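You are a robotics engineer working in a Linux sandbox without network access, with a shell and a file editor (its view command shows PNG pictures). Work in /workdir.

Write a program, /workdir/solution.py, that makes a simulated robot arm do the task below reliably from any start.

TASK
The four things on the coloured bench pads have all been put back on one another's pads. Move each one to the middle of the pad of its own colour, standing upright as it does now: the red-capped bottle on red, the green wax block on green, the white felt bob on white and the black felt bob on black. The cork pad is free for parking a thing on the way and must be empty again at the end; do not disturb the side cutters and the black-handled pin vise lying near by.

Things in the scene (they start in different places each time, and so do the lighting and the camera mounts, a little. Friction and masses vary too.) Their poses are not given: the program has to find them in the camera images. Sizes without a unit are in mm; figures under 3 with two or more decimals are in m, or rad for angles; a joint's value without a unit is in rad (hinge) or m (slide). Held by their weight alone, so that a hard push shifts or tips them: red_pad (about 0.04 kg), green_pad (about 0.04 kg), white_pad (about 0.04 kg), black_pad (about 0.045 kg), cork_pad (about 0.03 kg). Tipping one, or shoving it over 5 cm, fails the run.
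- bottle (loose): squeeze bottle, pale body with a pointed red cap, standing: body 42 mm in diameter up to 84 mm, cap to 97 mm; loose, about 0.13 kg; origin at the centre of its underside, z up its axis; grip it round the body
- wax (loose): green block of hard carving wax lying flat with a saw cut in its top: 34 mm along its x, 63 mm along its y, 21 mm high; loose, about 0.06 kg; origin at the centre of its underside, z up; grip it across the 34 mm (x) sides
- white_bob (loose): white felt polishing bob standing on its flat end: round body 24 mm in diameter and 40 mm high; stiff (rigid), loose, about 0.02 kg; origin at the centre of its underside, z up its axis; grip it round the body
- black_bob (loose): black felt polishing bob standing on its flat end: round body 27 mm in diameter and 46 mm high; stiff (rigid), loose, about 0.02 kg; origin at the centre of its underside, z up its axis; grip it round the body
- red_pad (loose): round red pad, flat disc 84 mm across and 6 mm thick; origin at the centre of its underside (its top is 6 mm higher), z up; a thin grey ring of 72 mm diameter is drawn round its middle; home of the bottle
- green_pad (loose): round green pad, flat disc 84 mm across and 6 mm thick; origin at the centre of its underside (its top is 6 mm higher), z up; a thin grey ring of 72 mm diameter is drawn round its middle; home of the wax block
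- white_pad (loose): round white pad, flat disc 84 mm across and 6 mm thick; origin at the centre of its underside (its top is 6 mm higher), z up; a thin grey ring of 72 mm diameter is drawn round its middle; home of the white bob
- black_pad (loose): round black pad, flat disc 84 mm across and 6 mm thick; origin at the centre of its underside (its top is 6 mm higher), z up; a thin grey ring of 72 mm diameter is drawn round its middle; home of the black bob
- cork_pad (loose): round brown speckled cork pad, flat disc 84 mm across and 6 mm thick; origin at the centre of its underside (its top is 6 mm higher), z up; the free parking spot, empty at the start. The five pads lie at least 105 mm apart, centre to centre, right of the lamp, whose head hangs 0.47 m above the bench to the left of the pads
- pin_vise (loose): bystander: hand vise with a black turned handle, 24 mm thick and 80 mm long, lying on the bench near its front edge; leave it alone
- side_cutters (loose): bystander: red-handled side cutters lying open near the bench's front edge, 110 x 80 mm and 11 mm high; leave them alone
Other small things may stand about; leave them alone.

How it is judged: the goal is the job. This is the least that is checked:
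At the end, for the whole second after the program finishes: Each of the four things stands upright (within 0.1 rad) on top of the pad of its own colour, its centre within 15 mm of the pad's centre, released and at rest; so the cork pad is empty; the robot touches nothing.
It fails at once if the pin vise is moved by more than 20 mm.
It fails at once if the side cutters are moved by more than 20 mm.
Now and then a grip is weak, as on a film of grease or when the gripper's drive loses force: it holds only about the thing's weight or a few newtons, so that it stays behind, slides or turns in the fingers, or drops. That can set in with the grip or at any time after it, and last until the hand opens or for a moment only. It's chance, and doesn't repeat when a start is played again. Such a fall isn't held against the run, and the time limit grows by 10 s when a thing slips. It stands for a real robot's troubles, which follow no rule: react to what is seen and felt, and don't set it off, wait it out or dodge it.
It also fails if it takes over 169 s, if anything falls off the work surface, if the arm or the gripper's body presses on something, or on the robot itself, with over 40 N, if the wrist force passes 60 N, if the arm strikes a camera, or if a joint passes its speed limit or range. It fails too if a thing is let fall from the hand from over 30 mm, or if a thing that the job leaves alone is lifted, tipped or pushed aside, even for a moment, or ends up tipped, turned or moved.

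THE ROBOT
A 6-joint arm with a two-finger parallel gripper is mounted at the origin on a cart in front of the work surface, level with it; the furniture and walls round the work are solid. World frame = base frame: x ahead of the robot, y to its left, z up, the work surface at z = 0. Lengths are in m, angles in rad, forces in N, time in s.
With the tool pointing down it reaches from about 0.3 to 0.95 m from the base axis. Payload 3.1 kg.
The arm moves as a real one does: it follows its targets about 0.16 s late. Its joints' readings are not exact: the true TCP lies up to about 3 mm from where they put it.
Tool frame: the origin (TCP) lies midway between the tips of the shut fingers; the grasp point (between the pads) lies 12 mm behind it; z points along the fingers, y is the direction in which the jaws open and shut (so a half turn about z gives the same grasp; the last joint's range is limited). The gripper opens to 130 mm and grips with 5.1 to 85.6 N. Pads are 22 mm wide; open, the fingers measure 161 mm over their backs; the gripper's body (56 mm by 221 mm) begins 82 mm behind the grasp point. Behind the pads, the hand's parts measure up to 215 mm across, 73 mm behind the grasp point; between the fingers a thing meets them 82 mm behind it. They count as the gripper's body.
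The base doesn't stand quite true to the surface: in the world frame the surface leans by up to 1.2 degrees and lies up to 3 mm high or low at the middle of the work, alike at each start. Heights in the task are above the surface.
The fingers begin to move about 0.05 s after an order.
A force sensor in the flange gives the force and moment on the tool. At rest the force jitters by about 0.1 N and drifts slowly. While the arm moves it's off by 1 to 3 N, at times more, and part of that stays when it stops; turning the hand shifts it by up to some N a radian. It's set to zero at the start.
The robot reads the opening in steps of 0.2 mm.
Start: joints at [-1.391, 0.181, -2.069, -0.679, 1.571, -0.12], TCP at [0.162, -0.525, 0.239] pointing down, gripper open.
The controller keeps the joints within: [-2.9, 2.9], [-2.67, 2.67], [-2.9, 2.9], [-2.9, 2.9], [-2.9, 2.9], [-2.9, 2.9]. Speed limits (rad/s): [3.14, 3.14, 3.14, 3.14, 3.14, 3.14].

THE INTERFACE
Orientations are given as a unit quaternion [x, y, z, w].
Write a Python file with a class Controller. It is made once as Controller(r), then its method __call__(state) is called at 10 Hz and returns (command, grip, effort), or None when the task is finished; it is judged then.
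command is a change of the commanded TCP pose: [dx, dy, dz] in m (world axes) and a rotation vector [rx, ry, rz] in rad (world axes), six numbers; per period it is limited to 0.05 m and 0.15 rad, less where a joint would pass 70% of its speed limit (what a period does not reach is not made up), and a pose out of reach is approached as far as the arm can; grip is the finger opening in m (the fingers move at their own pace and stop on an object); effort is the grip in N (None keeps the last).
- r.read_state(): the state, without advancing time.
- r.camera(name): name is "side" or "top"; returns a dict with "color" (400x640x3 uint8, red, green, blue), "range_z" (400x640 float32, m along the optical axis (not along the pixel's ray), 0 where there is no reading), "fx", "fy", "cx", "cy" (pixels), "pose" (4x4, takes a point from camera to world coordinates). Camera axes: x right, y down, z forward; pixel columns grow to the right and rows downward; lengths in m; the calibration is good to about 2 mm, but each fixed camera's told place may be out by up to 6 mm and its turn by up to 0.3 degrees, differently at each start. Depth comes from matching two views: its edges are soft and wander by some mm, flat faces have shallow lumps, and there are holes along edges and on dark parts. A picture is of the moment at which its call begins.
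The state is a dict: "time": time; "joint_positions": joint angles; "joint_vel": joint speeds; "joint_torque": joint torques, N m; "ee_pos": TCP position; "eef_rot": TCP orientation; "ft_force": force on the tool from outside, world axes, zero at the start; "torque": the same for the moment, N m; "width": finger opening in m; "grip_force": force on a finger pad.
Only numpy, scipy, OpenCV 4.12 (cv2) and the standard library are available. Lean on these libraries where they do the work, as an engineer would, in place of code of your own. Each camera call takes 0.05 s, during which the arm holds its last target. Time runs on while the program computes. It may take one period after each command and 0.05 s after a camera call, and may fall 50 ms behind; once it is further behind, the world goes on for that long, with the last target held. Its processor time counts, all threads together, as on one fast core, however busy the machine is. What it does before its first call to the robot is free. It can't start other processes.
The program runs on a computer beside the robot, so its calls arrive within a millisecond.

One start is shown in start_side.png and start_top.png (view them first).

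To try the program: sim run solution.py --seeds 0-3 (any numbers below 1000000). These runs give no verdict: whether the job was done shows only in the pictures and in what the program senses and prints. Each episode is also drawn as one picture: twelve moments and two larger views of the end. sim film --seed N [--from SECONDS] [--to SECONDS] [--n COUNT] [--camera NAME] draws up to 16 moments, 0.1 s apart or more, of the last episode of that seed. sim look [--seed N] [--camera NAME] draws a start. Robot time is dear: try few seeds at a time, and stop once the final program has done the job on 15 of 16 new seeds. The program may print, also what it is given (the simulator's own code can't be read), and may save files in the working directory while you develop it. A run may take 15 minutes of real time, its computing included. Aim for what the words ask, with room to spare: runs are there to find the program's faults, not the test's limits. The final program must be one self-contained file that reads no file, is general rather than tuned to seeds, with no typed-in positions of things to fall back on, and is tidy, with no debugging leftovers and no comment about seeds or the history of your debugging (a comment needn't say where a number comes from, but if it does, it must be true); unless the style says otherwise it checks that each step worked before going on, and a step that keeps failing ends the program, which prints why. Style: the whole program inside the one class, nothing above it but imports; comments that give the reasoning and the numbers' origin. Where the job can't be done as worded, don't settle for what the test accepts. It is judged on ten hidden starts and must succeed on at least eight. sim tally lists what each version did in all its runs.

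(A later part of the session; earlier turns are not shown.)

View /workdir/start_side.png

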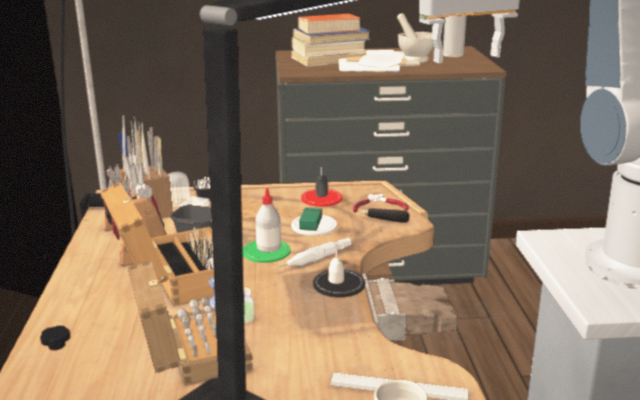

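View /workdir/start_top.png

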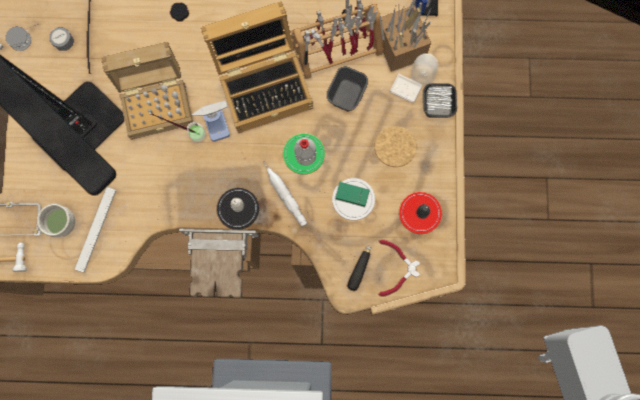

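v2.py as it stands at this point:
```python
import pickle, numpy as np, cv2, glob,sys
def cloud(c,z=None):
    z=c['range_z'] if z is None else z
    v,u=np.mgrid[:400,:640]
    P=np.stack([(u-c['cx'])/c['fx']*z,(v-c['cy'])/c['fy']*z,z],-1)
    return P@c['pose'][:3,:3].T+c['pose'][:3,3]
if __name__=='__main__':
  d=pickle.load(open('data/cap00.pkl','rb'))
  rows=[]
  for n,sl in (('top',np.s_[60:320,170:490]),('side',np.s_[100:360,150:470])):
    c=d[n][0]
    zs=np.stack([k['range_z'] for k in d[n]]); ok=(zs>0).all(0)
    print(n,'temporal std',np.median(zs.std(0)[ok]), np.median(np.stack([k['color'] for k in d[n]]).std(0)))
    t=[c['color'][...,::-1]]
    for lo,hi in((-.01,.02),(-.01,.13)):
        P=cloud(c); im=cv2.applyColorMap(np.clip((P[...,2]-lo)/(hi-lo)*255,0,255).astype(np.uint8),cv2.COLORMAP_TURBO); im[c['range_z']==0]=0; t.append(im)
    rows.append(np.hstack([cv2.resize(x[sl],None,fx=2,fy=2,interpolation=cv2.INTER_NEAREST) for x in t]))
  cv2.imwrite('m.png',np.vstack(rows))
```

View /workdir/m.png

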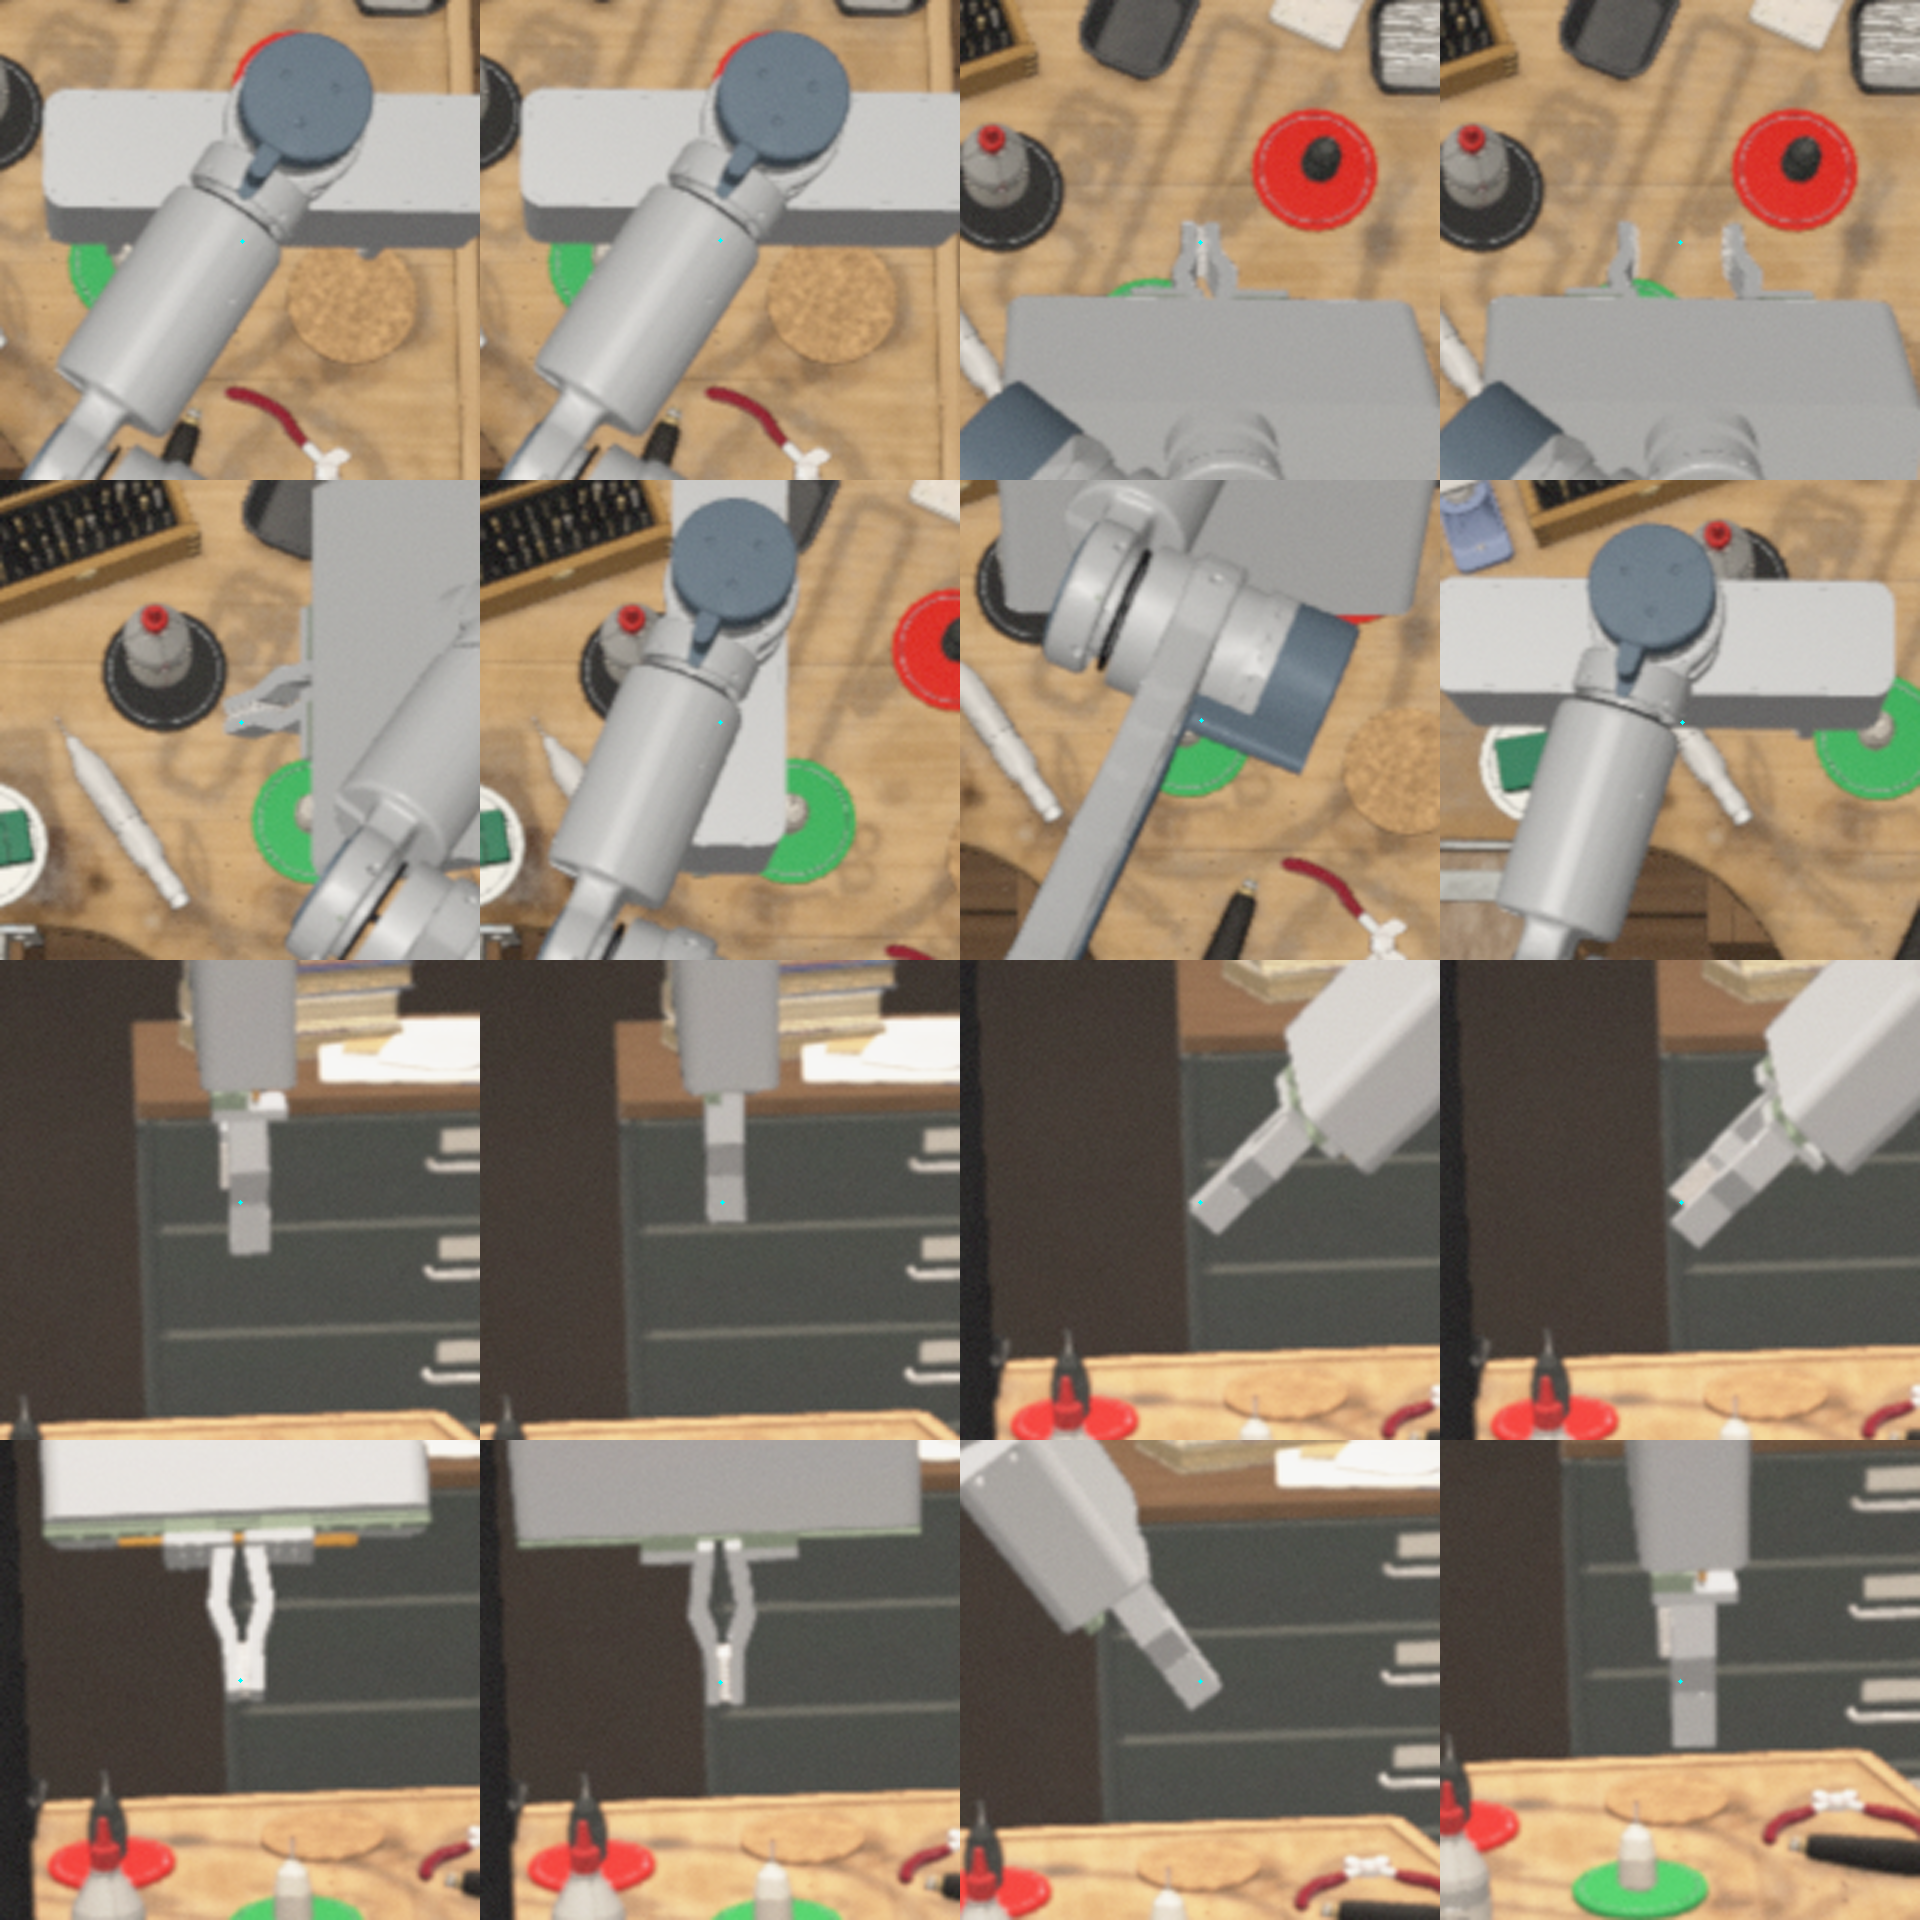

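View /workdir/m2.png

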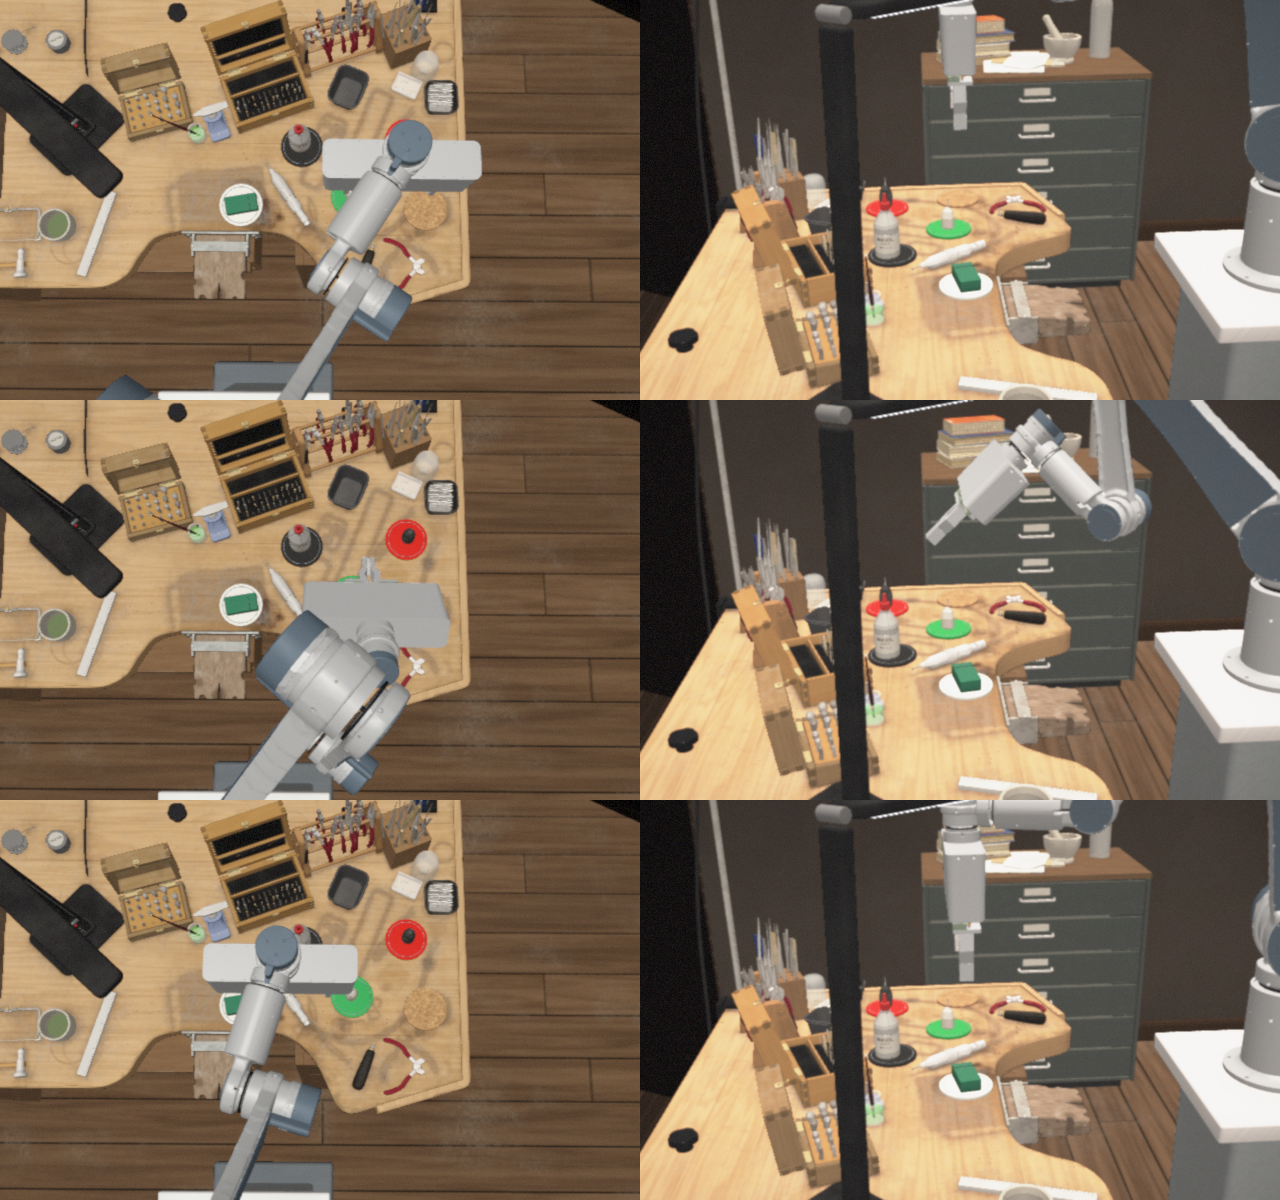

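```bash
cd /workdir; cat > kin.py <<'E'
import pickle, numpy as np
from scipy.spatial.transform import Rotation as R
from scipy.optimize import least_squares
np.set_printoptions(precision=4,suppress=True,linewidth=200)
log,shots=pickle.load(open('data/probe.pkl','rb'))
Q=np.array([l[0]['joint_positions'] for l in log]);P=np.array([l[0]['ee_pos'] for l in log]);O=R.from_quat([l[0]['eef_rot'] for l in log])
import itertools
def rot(q,s5,s6,a5,a6):
    return R.from_euler('z',q[:,:1])*R.from_euler('y',(q[:,1]-q[:,2]+q[:,3])[:,None])*R.from_euler('z',s5*q[:,4:5]+a5)*R.from_euler('x',s6*q[:,5:6]+a6)
for s5,s6,a5 in itertools.product((1,-1),(1,-1),np.arange(4)*np.pi/2):
    D=rot(Q,s5,s6,a5,0).inv()*O; e=(D*D.mean().inv()).magnitude().max()
    if e<.05: print(s5,s6,a5,e,D.mean().as_matrix().round(3))
r1=R.from_euler('z',Q[:,:1]);ry=lambda a:r1*R.from_euler('y',a[:,None])
cols=[np.tile([0,0,1.],(len(Q),1)),r1.apply([1,0,0]),r1.apply([0,1,0])]
for a in (Q[:,1],Q[:,1]-Q[:,2],Q[:,1]-Q[:,2]+Q[:,3]): cols+=[ry(a).apply([0,0,1]),ry(a).apply([1,0,0])]
cols+=[O.apply([0,0,1])]
A=np.stack([c.ravel() for c in cols],1);w=np.linalg.lstsq(A,P.ravel(),rcond=None)[0];print(w,abs(A@w-P.ravel()).max())
E
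python3 kin.py
cat > v5.py <<'E'
import pickle, numpy as np, cv2
T=[]
for i,boxs in ((0,[(248,228),(307,226),(326,275),(244,195)]),(3,[(338,248),(311,205),(257,183),(332,172)])):
    d=pickle.load(open('data/cap%02d.pkl'%i,'rb'));c=np.mean([k['color'] for k in d['side']],0).astype(np.uint8)
    T.append(np.hstack([cv2.resize(cv2.getRectSubPix(c,(80,90),b),None,fx=6,fy=6,interpolation=cv2.INTER_CUBIC) for b in boxs]))
d=pickle.load(open('data/cap06.pkl','rb'));c=np.mean([k['color'] for k in d['top']],0).astype(np.uint8)
T.append(cv2.resize(c[110:245,180:480],(1920,864),interpolation=cv2.INTER_CUBIC))
cv2.imwrite('m.png',np.vstack(T)[...,::-1])
E
python3 v5.py
```

View /workdir/m.png

```text
1 1 4.71238898038469 8.204423986295256e-16 [[ 0. -0.  1.]
 [ 0. -1. -0.]
 [ 1.  0.  0.]]
1 -1 1.5707963267948966 8.342136234125161e-16 [[-0.  0. -1.]
 [-0.  1.  0.]
 [ 1.  0. -0.]]
[ 0.2408  0.      0.0659  0.4694 -0.      0.3491 -0.      0.19   -0.      0.2446] 4.440892098500626e-16
```

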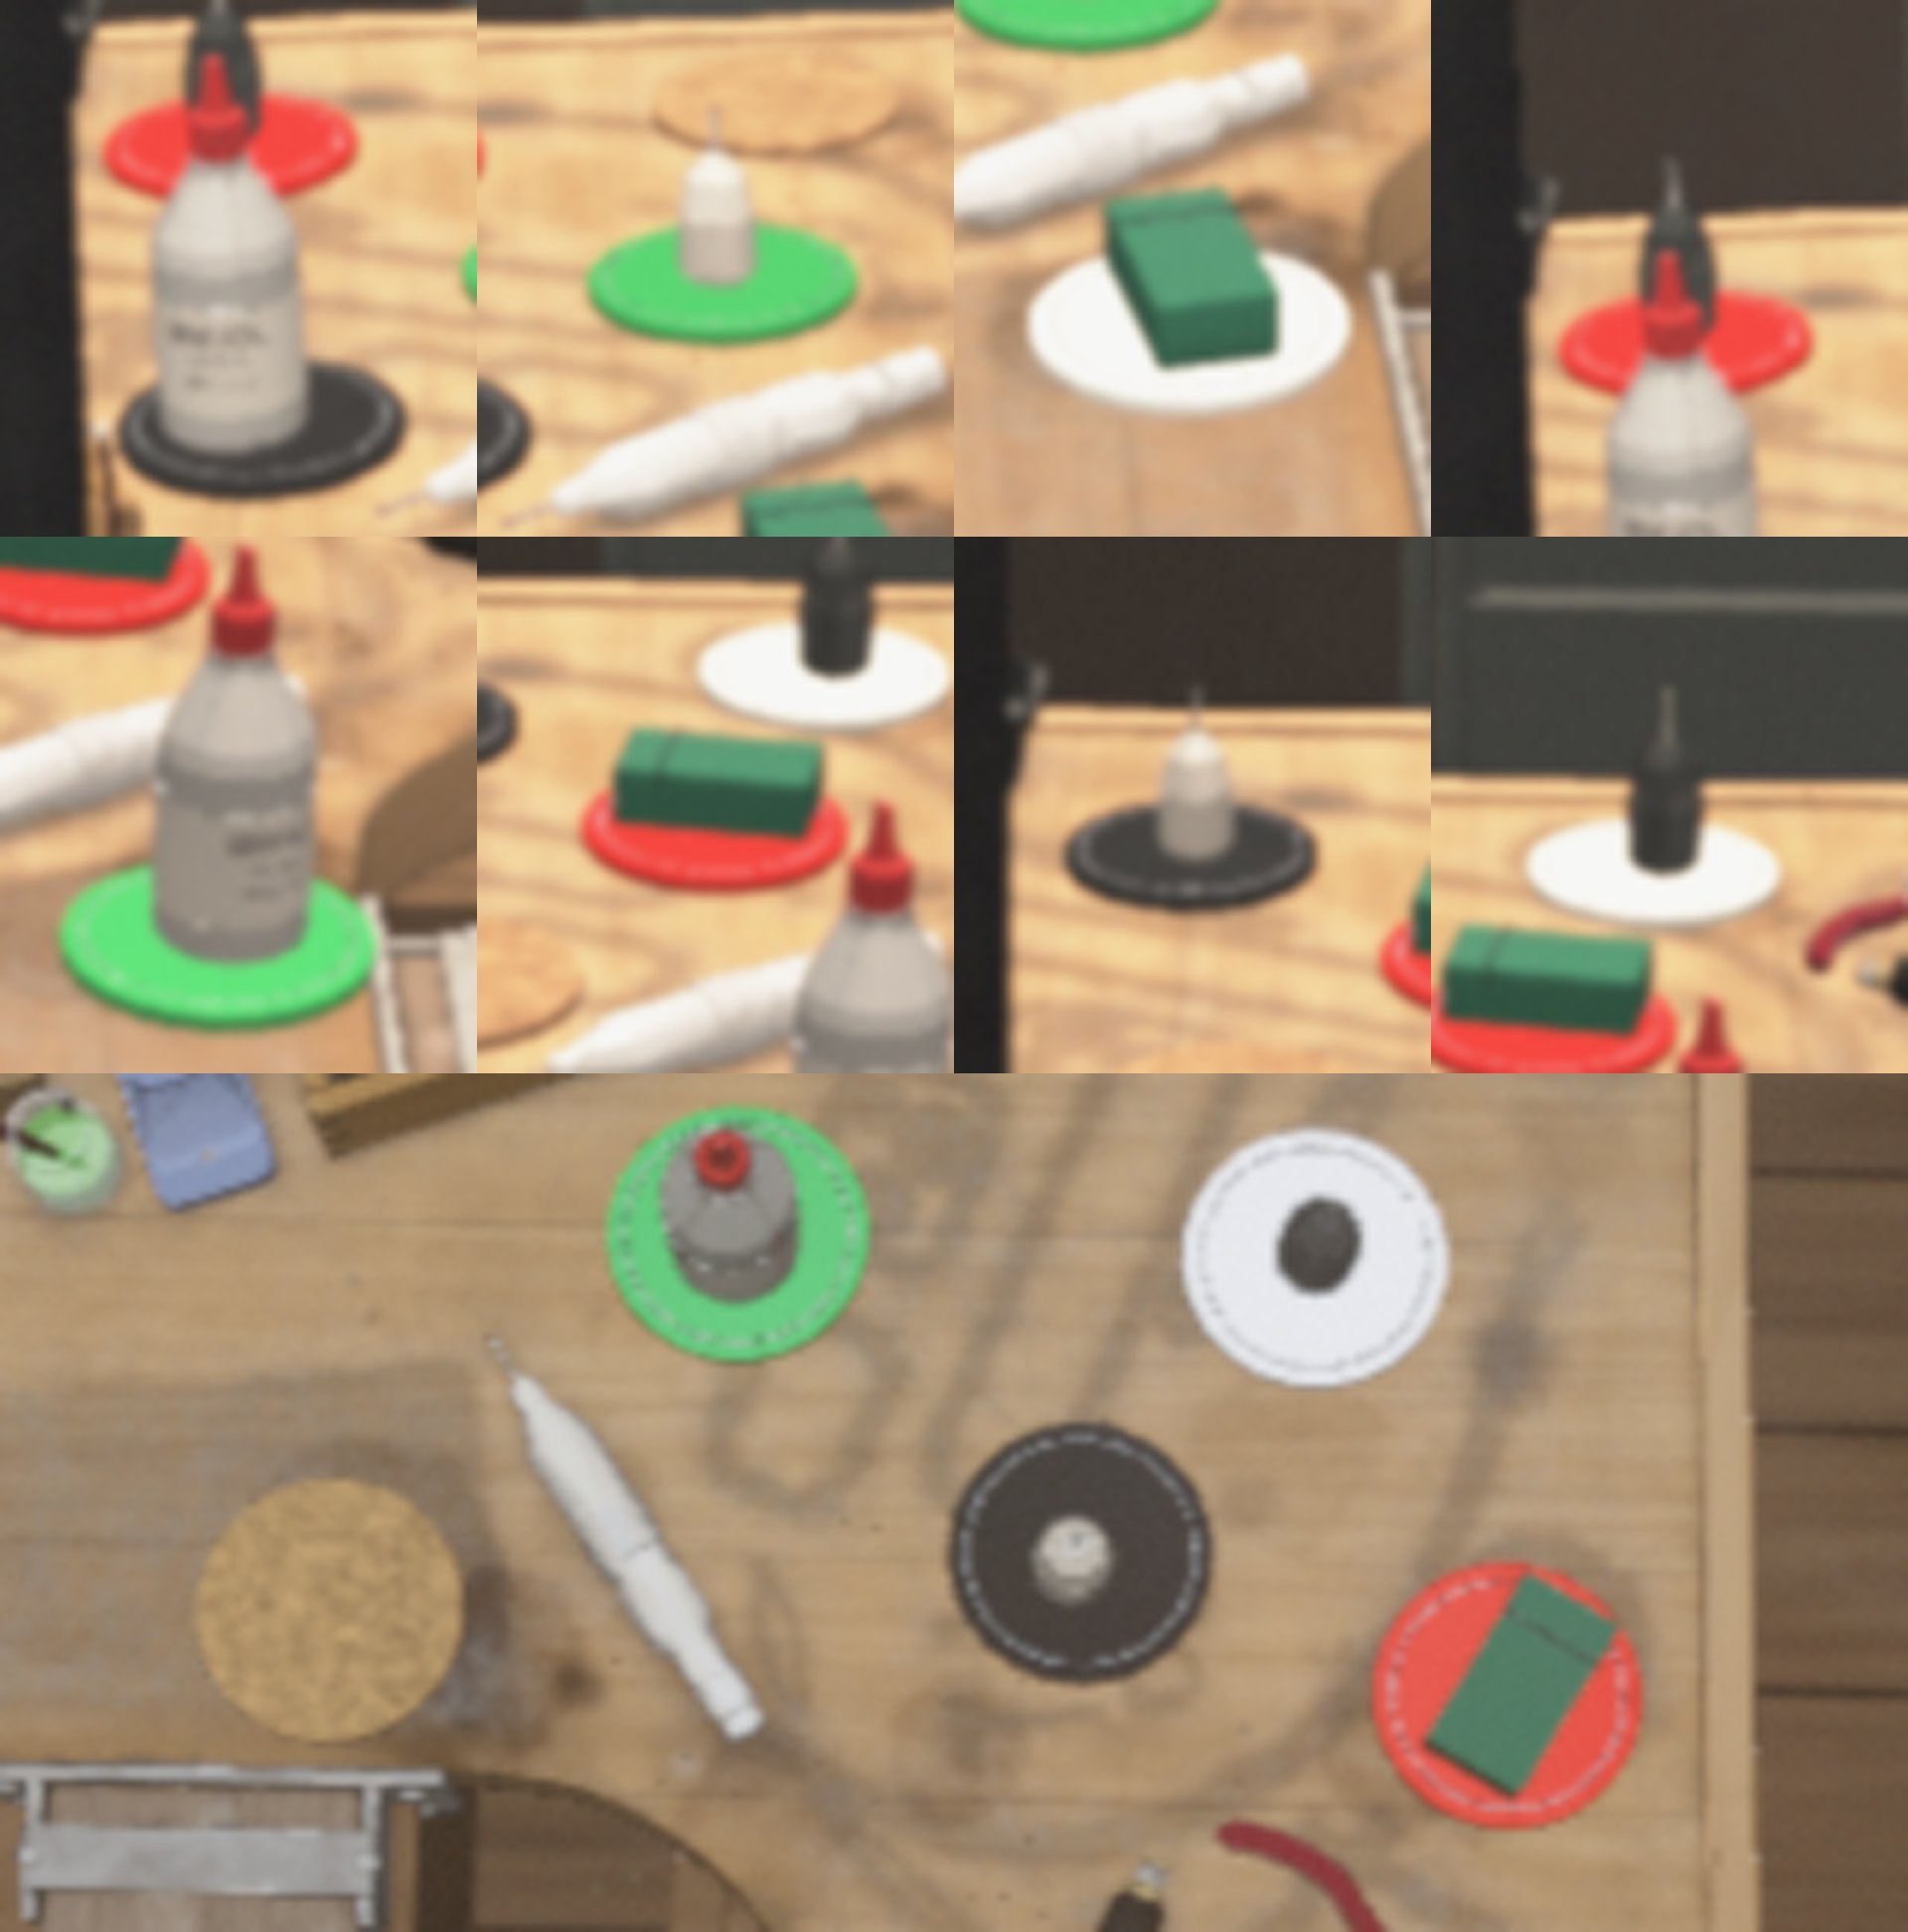

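```bash
cd /workdir; cat > p1.py <<'E'
import pickle, numpy as np, cv2, glob
from v2 import cloud
X0,Y0,NX,NY=.30,-.50,550,750
def plane(P):
    m=(abs(P[...,2])<.03)&(P[...,0]>.3)&(P[...,0]<.85)&(P[...,1]>-.5)&(P[...,1]<.25)
    Q=P[m];A=np.c_[Q[:,:2],np.ones(len(Q))];k=np.ones(len(Q),bool)
    for t in (.012,.008,.005,.004,.004):
        w=np.linalg.lstsq(A[k],Q[k,2],rcond=None)[0];k=abs(A@w-Q[:,2])<t
    return w
def ortho(fr):
    c=fr[0];z=np.stack([k['range_z'] for k in fr]);zm=z.sum(0)/np.maximum((z>0).sum(0),1)
    P=cloud(c,zm);w=plane(P);h=(P[...,2]-P[...,:2]@w[:2]-w[2]).astype(np.float32);h[zm==0]=0
    i,j=np.mgrid[:NX,:NY];x=X0+i*.001;y=Y0+j*.001;W=np.stack([x,y,x*w[0]+y*w[1]+w[2]+.006],-1)
    q=(W-c['pose'][:3,3])@c['pose'][:3,:3];u=(q[...,0]/q[...,2]*c['fx']+c['cx']).astype(np.float32);v=(q[...,1]/q[...,2]*c['fy']+c['cy']).astype(np.float32)
    return cv2.remap(np.mean([k['color'] for k in fr],0).astype(np.float32),u,v,cv2.INTER_CUBIC),cv2.remap(h,u,v,cv2.INTER_LINEAR)
T=[]
for n in (0,1,6,10):
    d=pickle.load(open('data/cap%02d.pkl'%n,'rb'));I,h=ortho(d['top'])
    L=np.log(np.maximum(I,0)+10);g=L.mean(2);hp=cv2.GaussianBlur(g,(0,0),1)-cv2.GaussianBlur(g,(0,0),3)
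    gx=cv2.Sobel(hp,-1,1,0);gy=cv2.Sobel(hp,-1,0,1);B=lambda a:cv2.GaussianBlur(a,(0,0),5)
    a,b,c=B(gx*gx),B(gy*gy),B(gx*gy);lam=np.sqrt(np.maximum((a+b)/2-np.sqrt((a-b)**2/4+c*c),0))
    f=lambda a,lo,hi:cv2.applyColorMap(np.clip((a-lo)/(hi-lo)*255,0,255).astype(np.uint8),cv2.COLORMAP_TURBO)
    T.append(np.hstack([x[80:450,70:620] for x in[np.clip(I,0,255).astype(np.uint8)[...,::-1],f(lam,0,.05),f(L[...,0]-L[...,2],0,1),f(cv2.GaussianBlur(h,(0,0),3),-.004,.012)]]))
cv2.imwrite('m.png',np.vstack(T))
E
python3 p1.py
```

View /workdir/m.png

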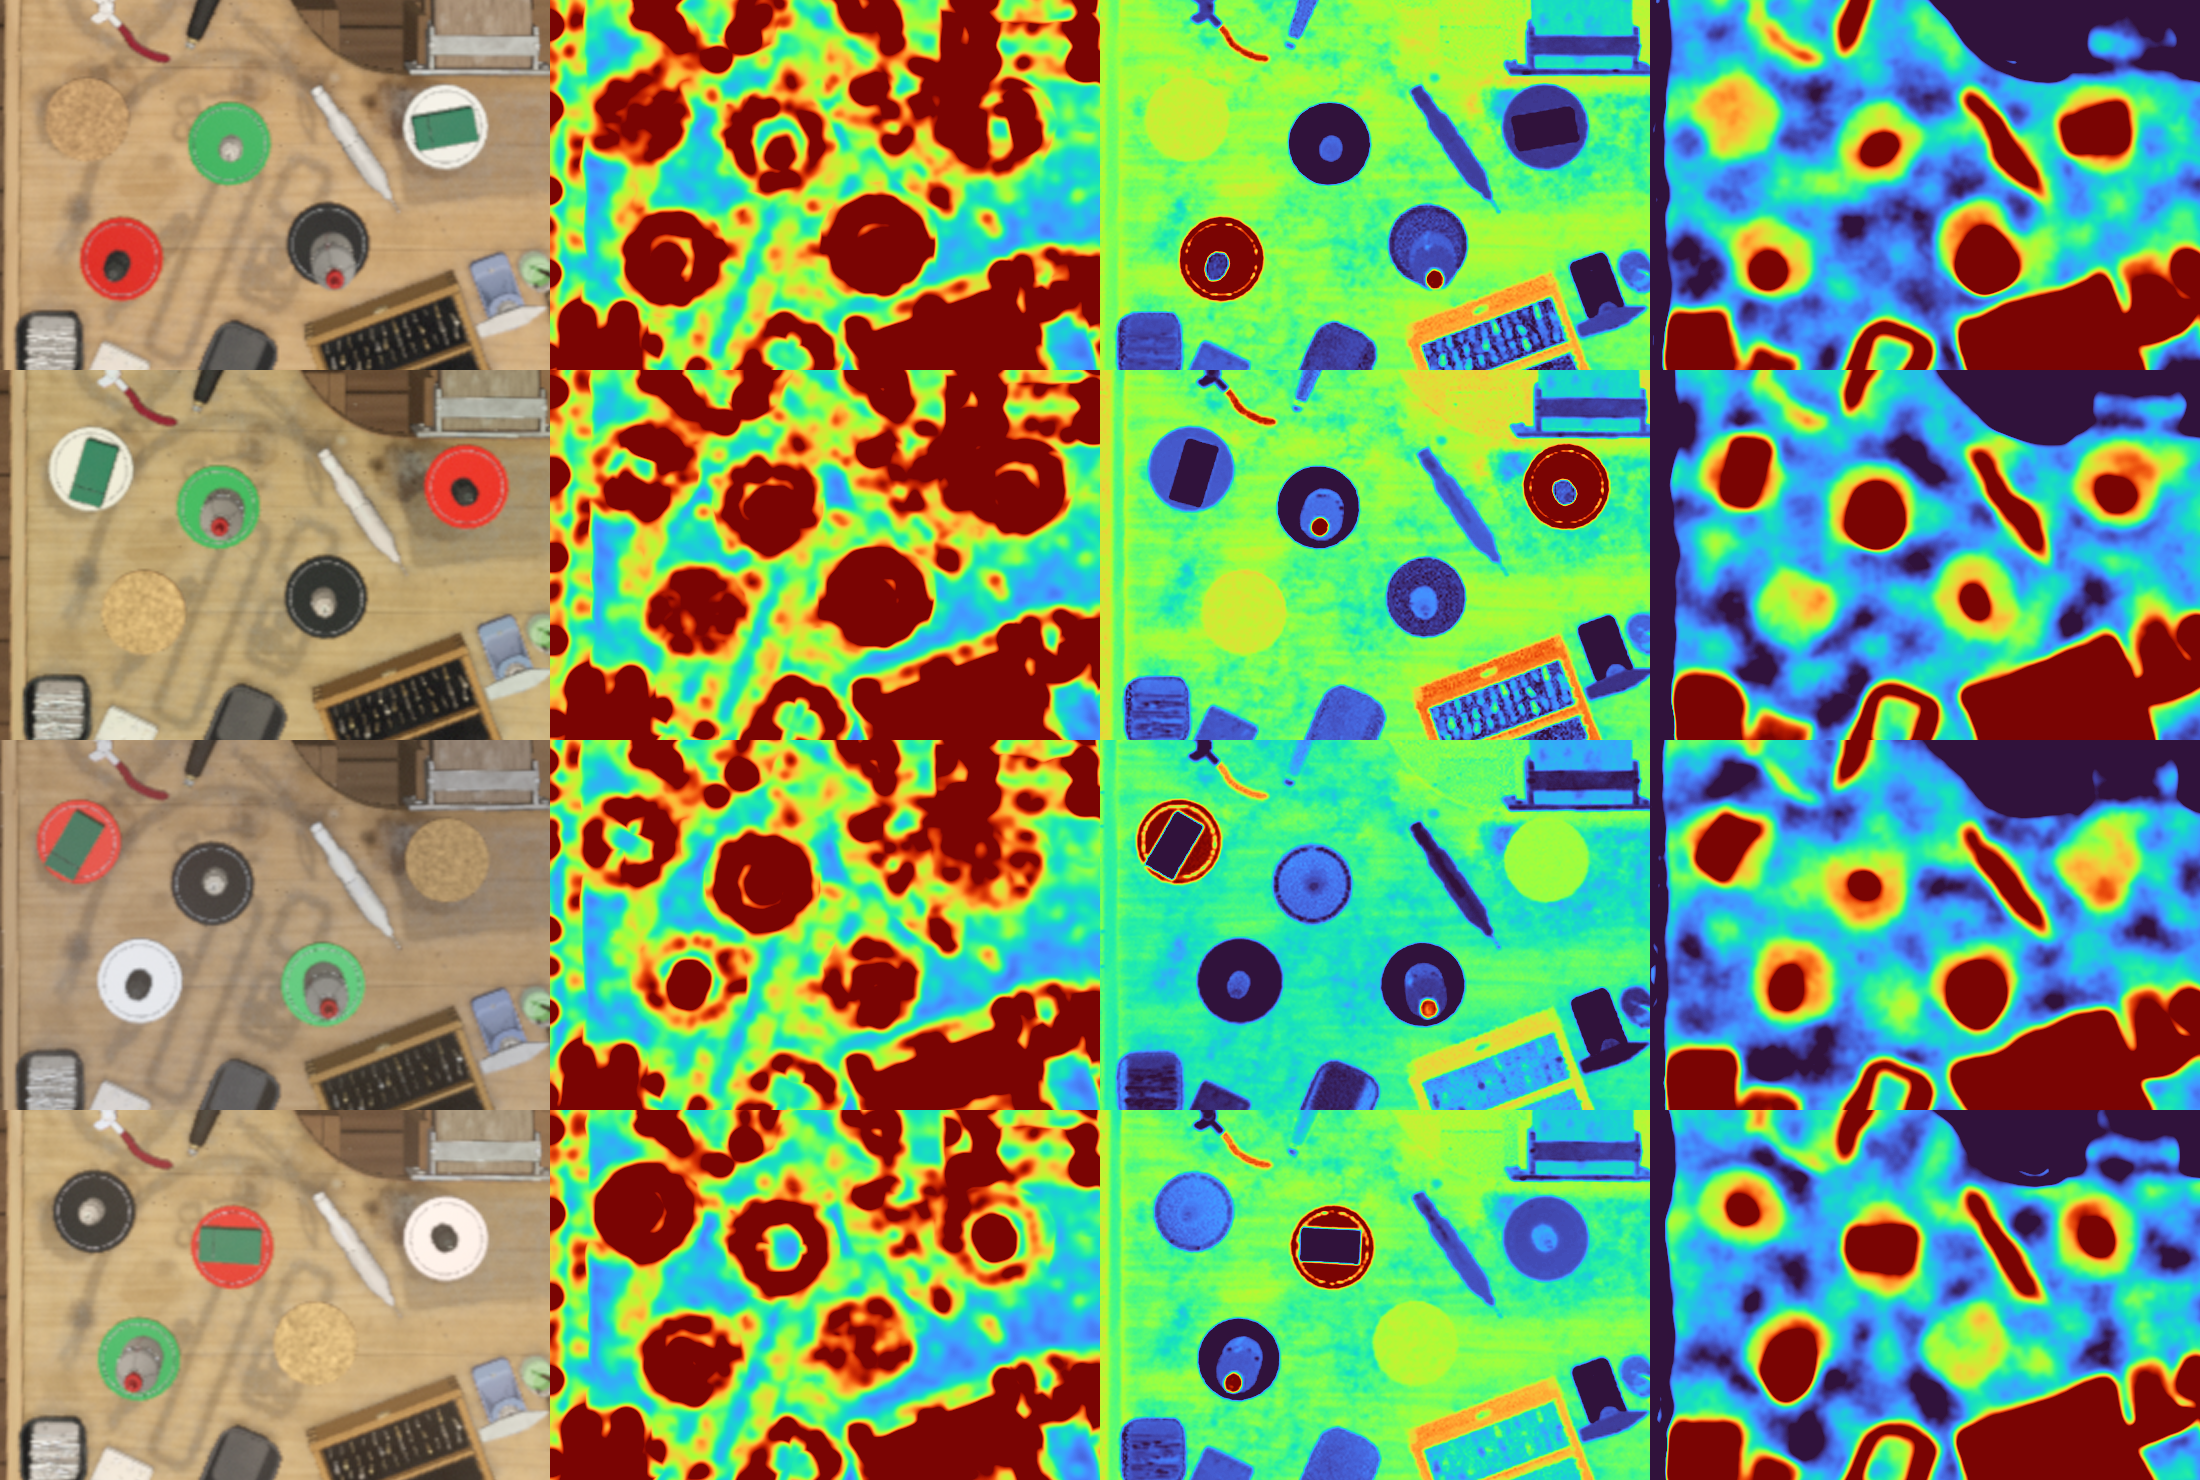

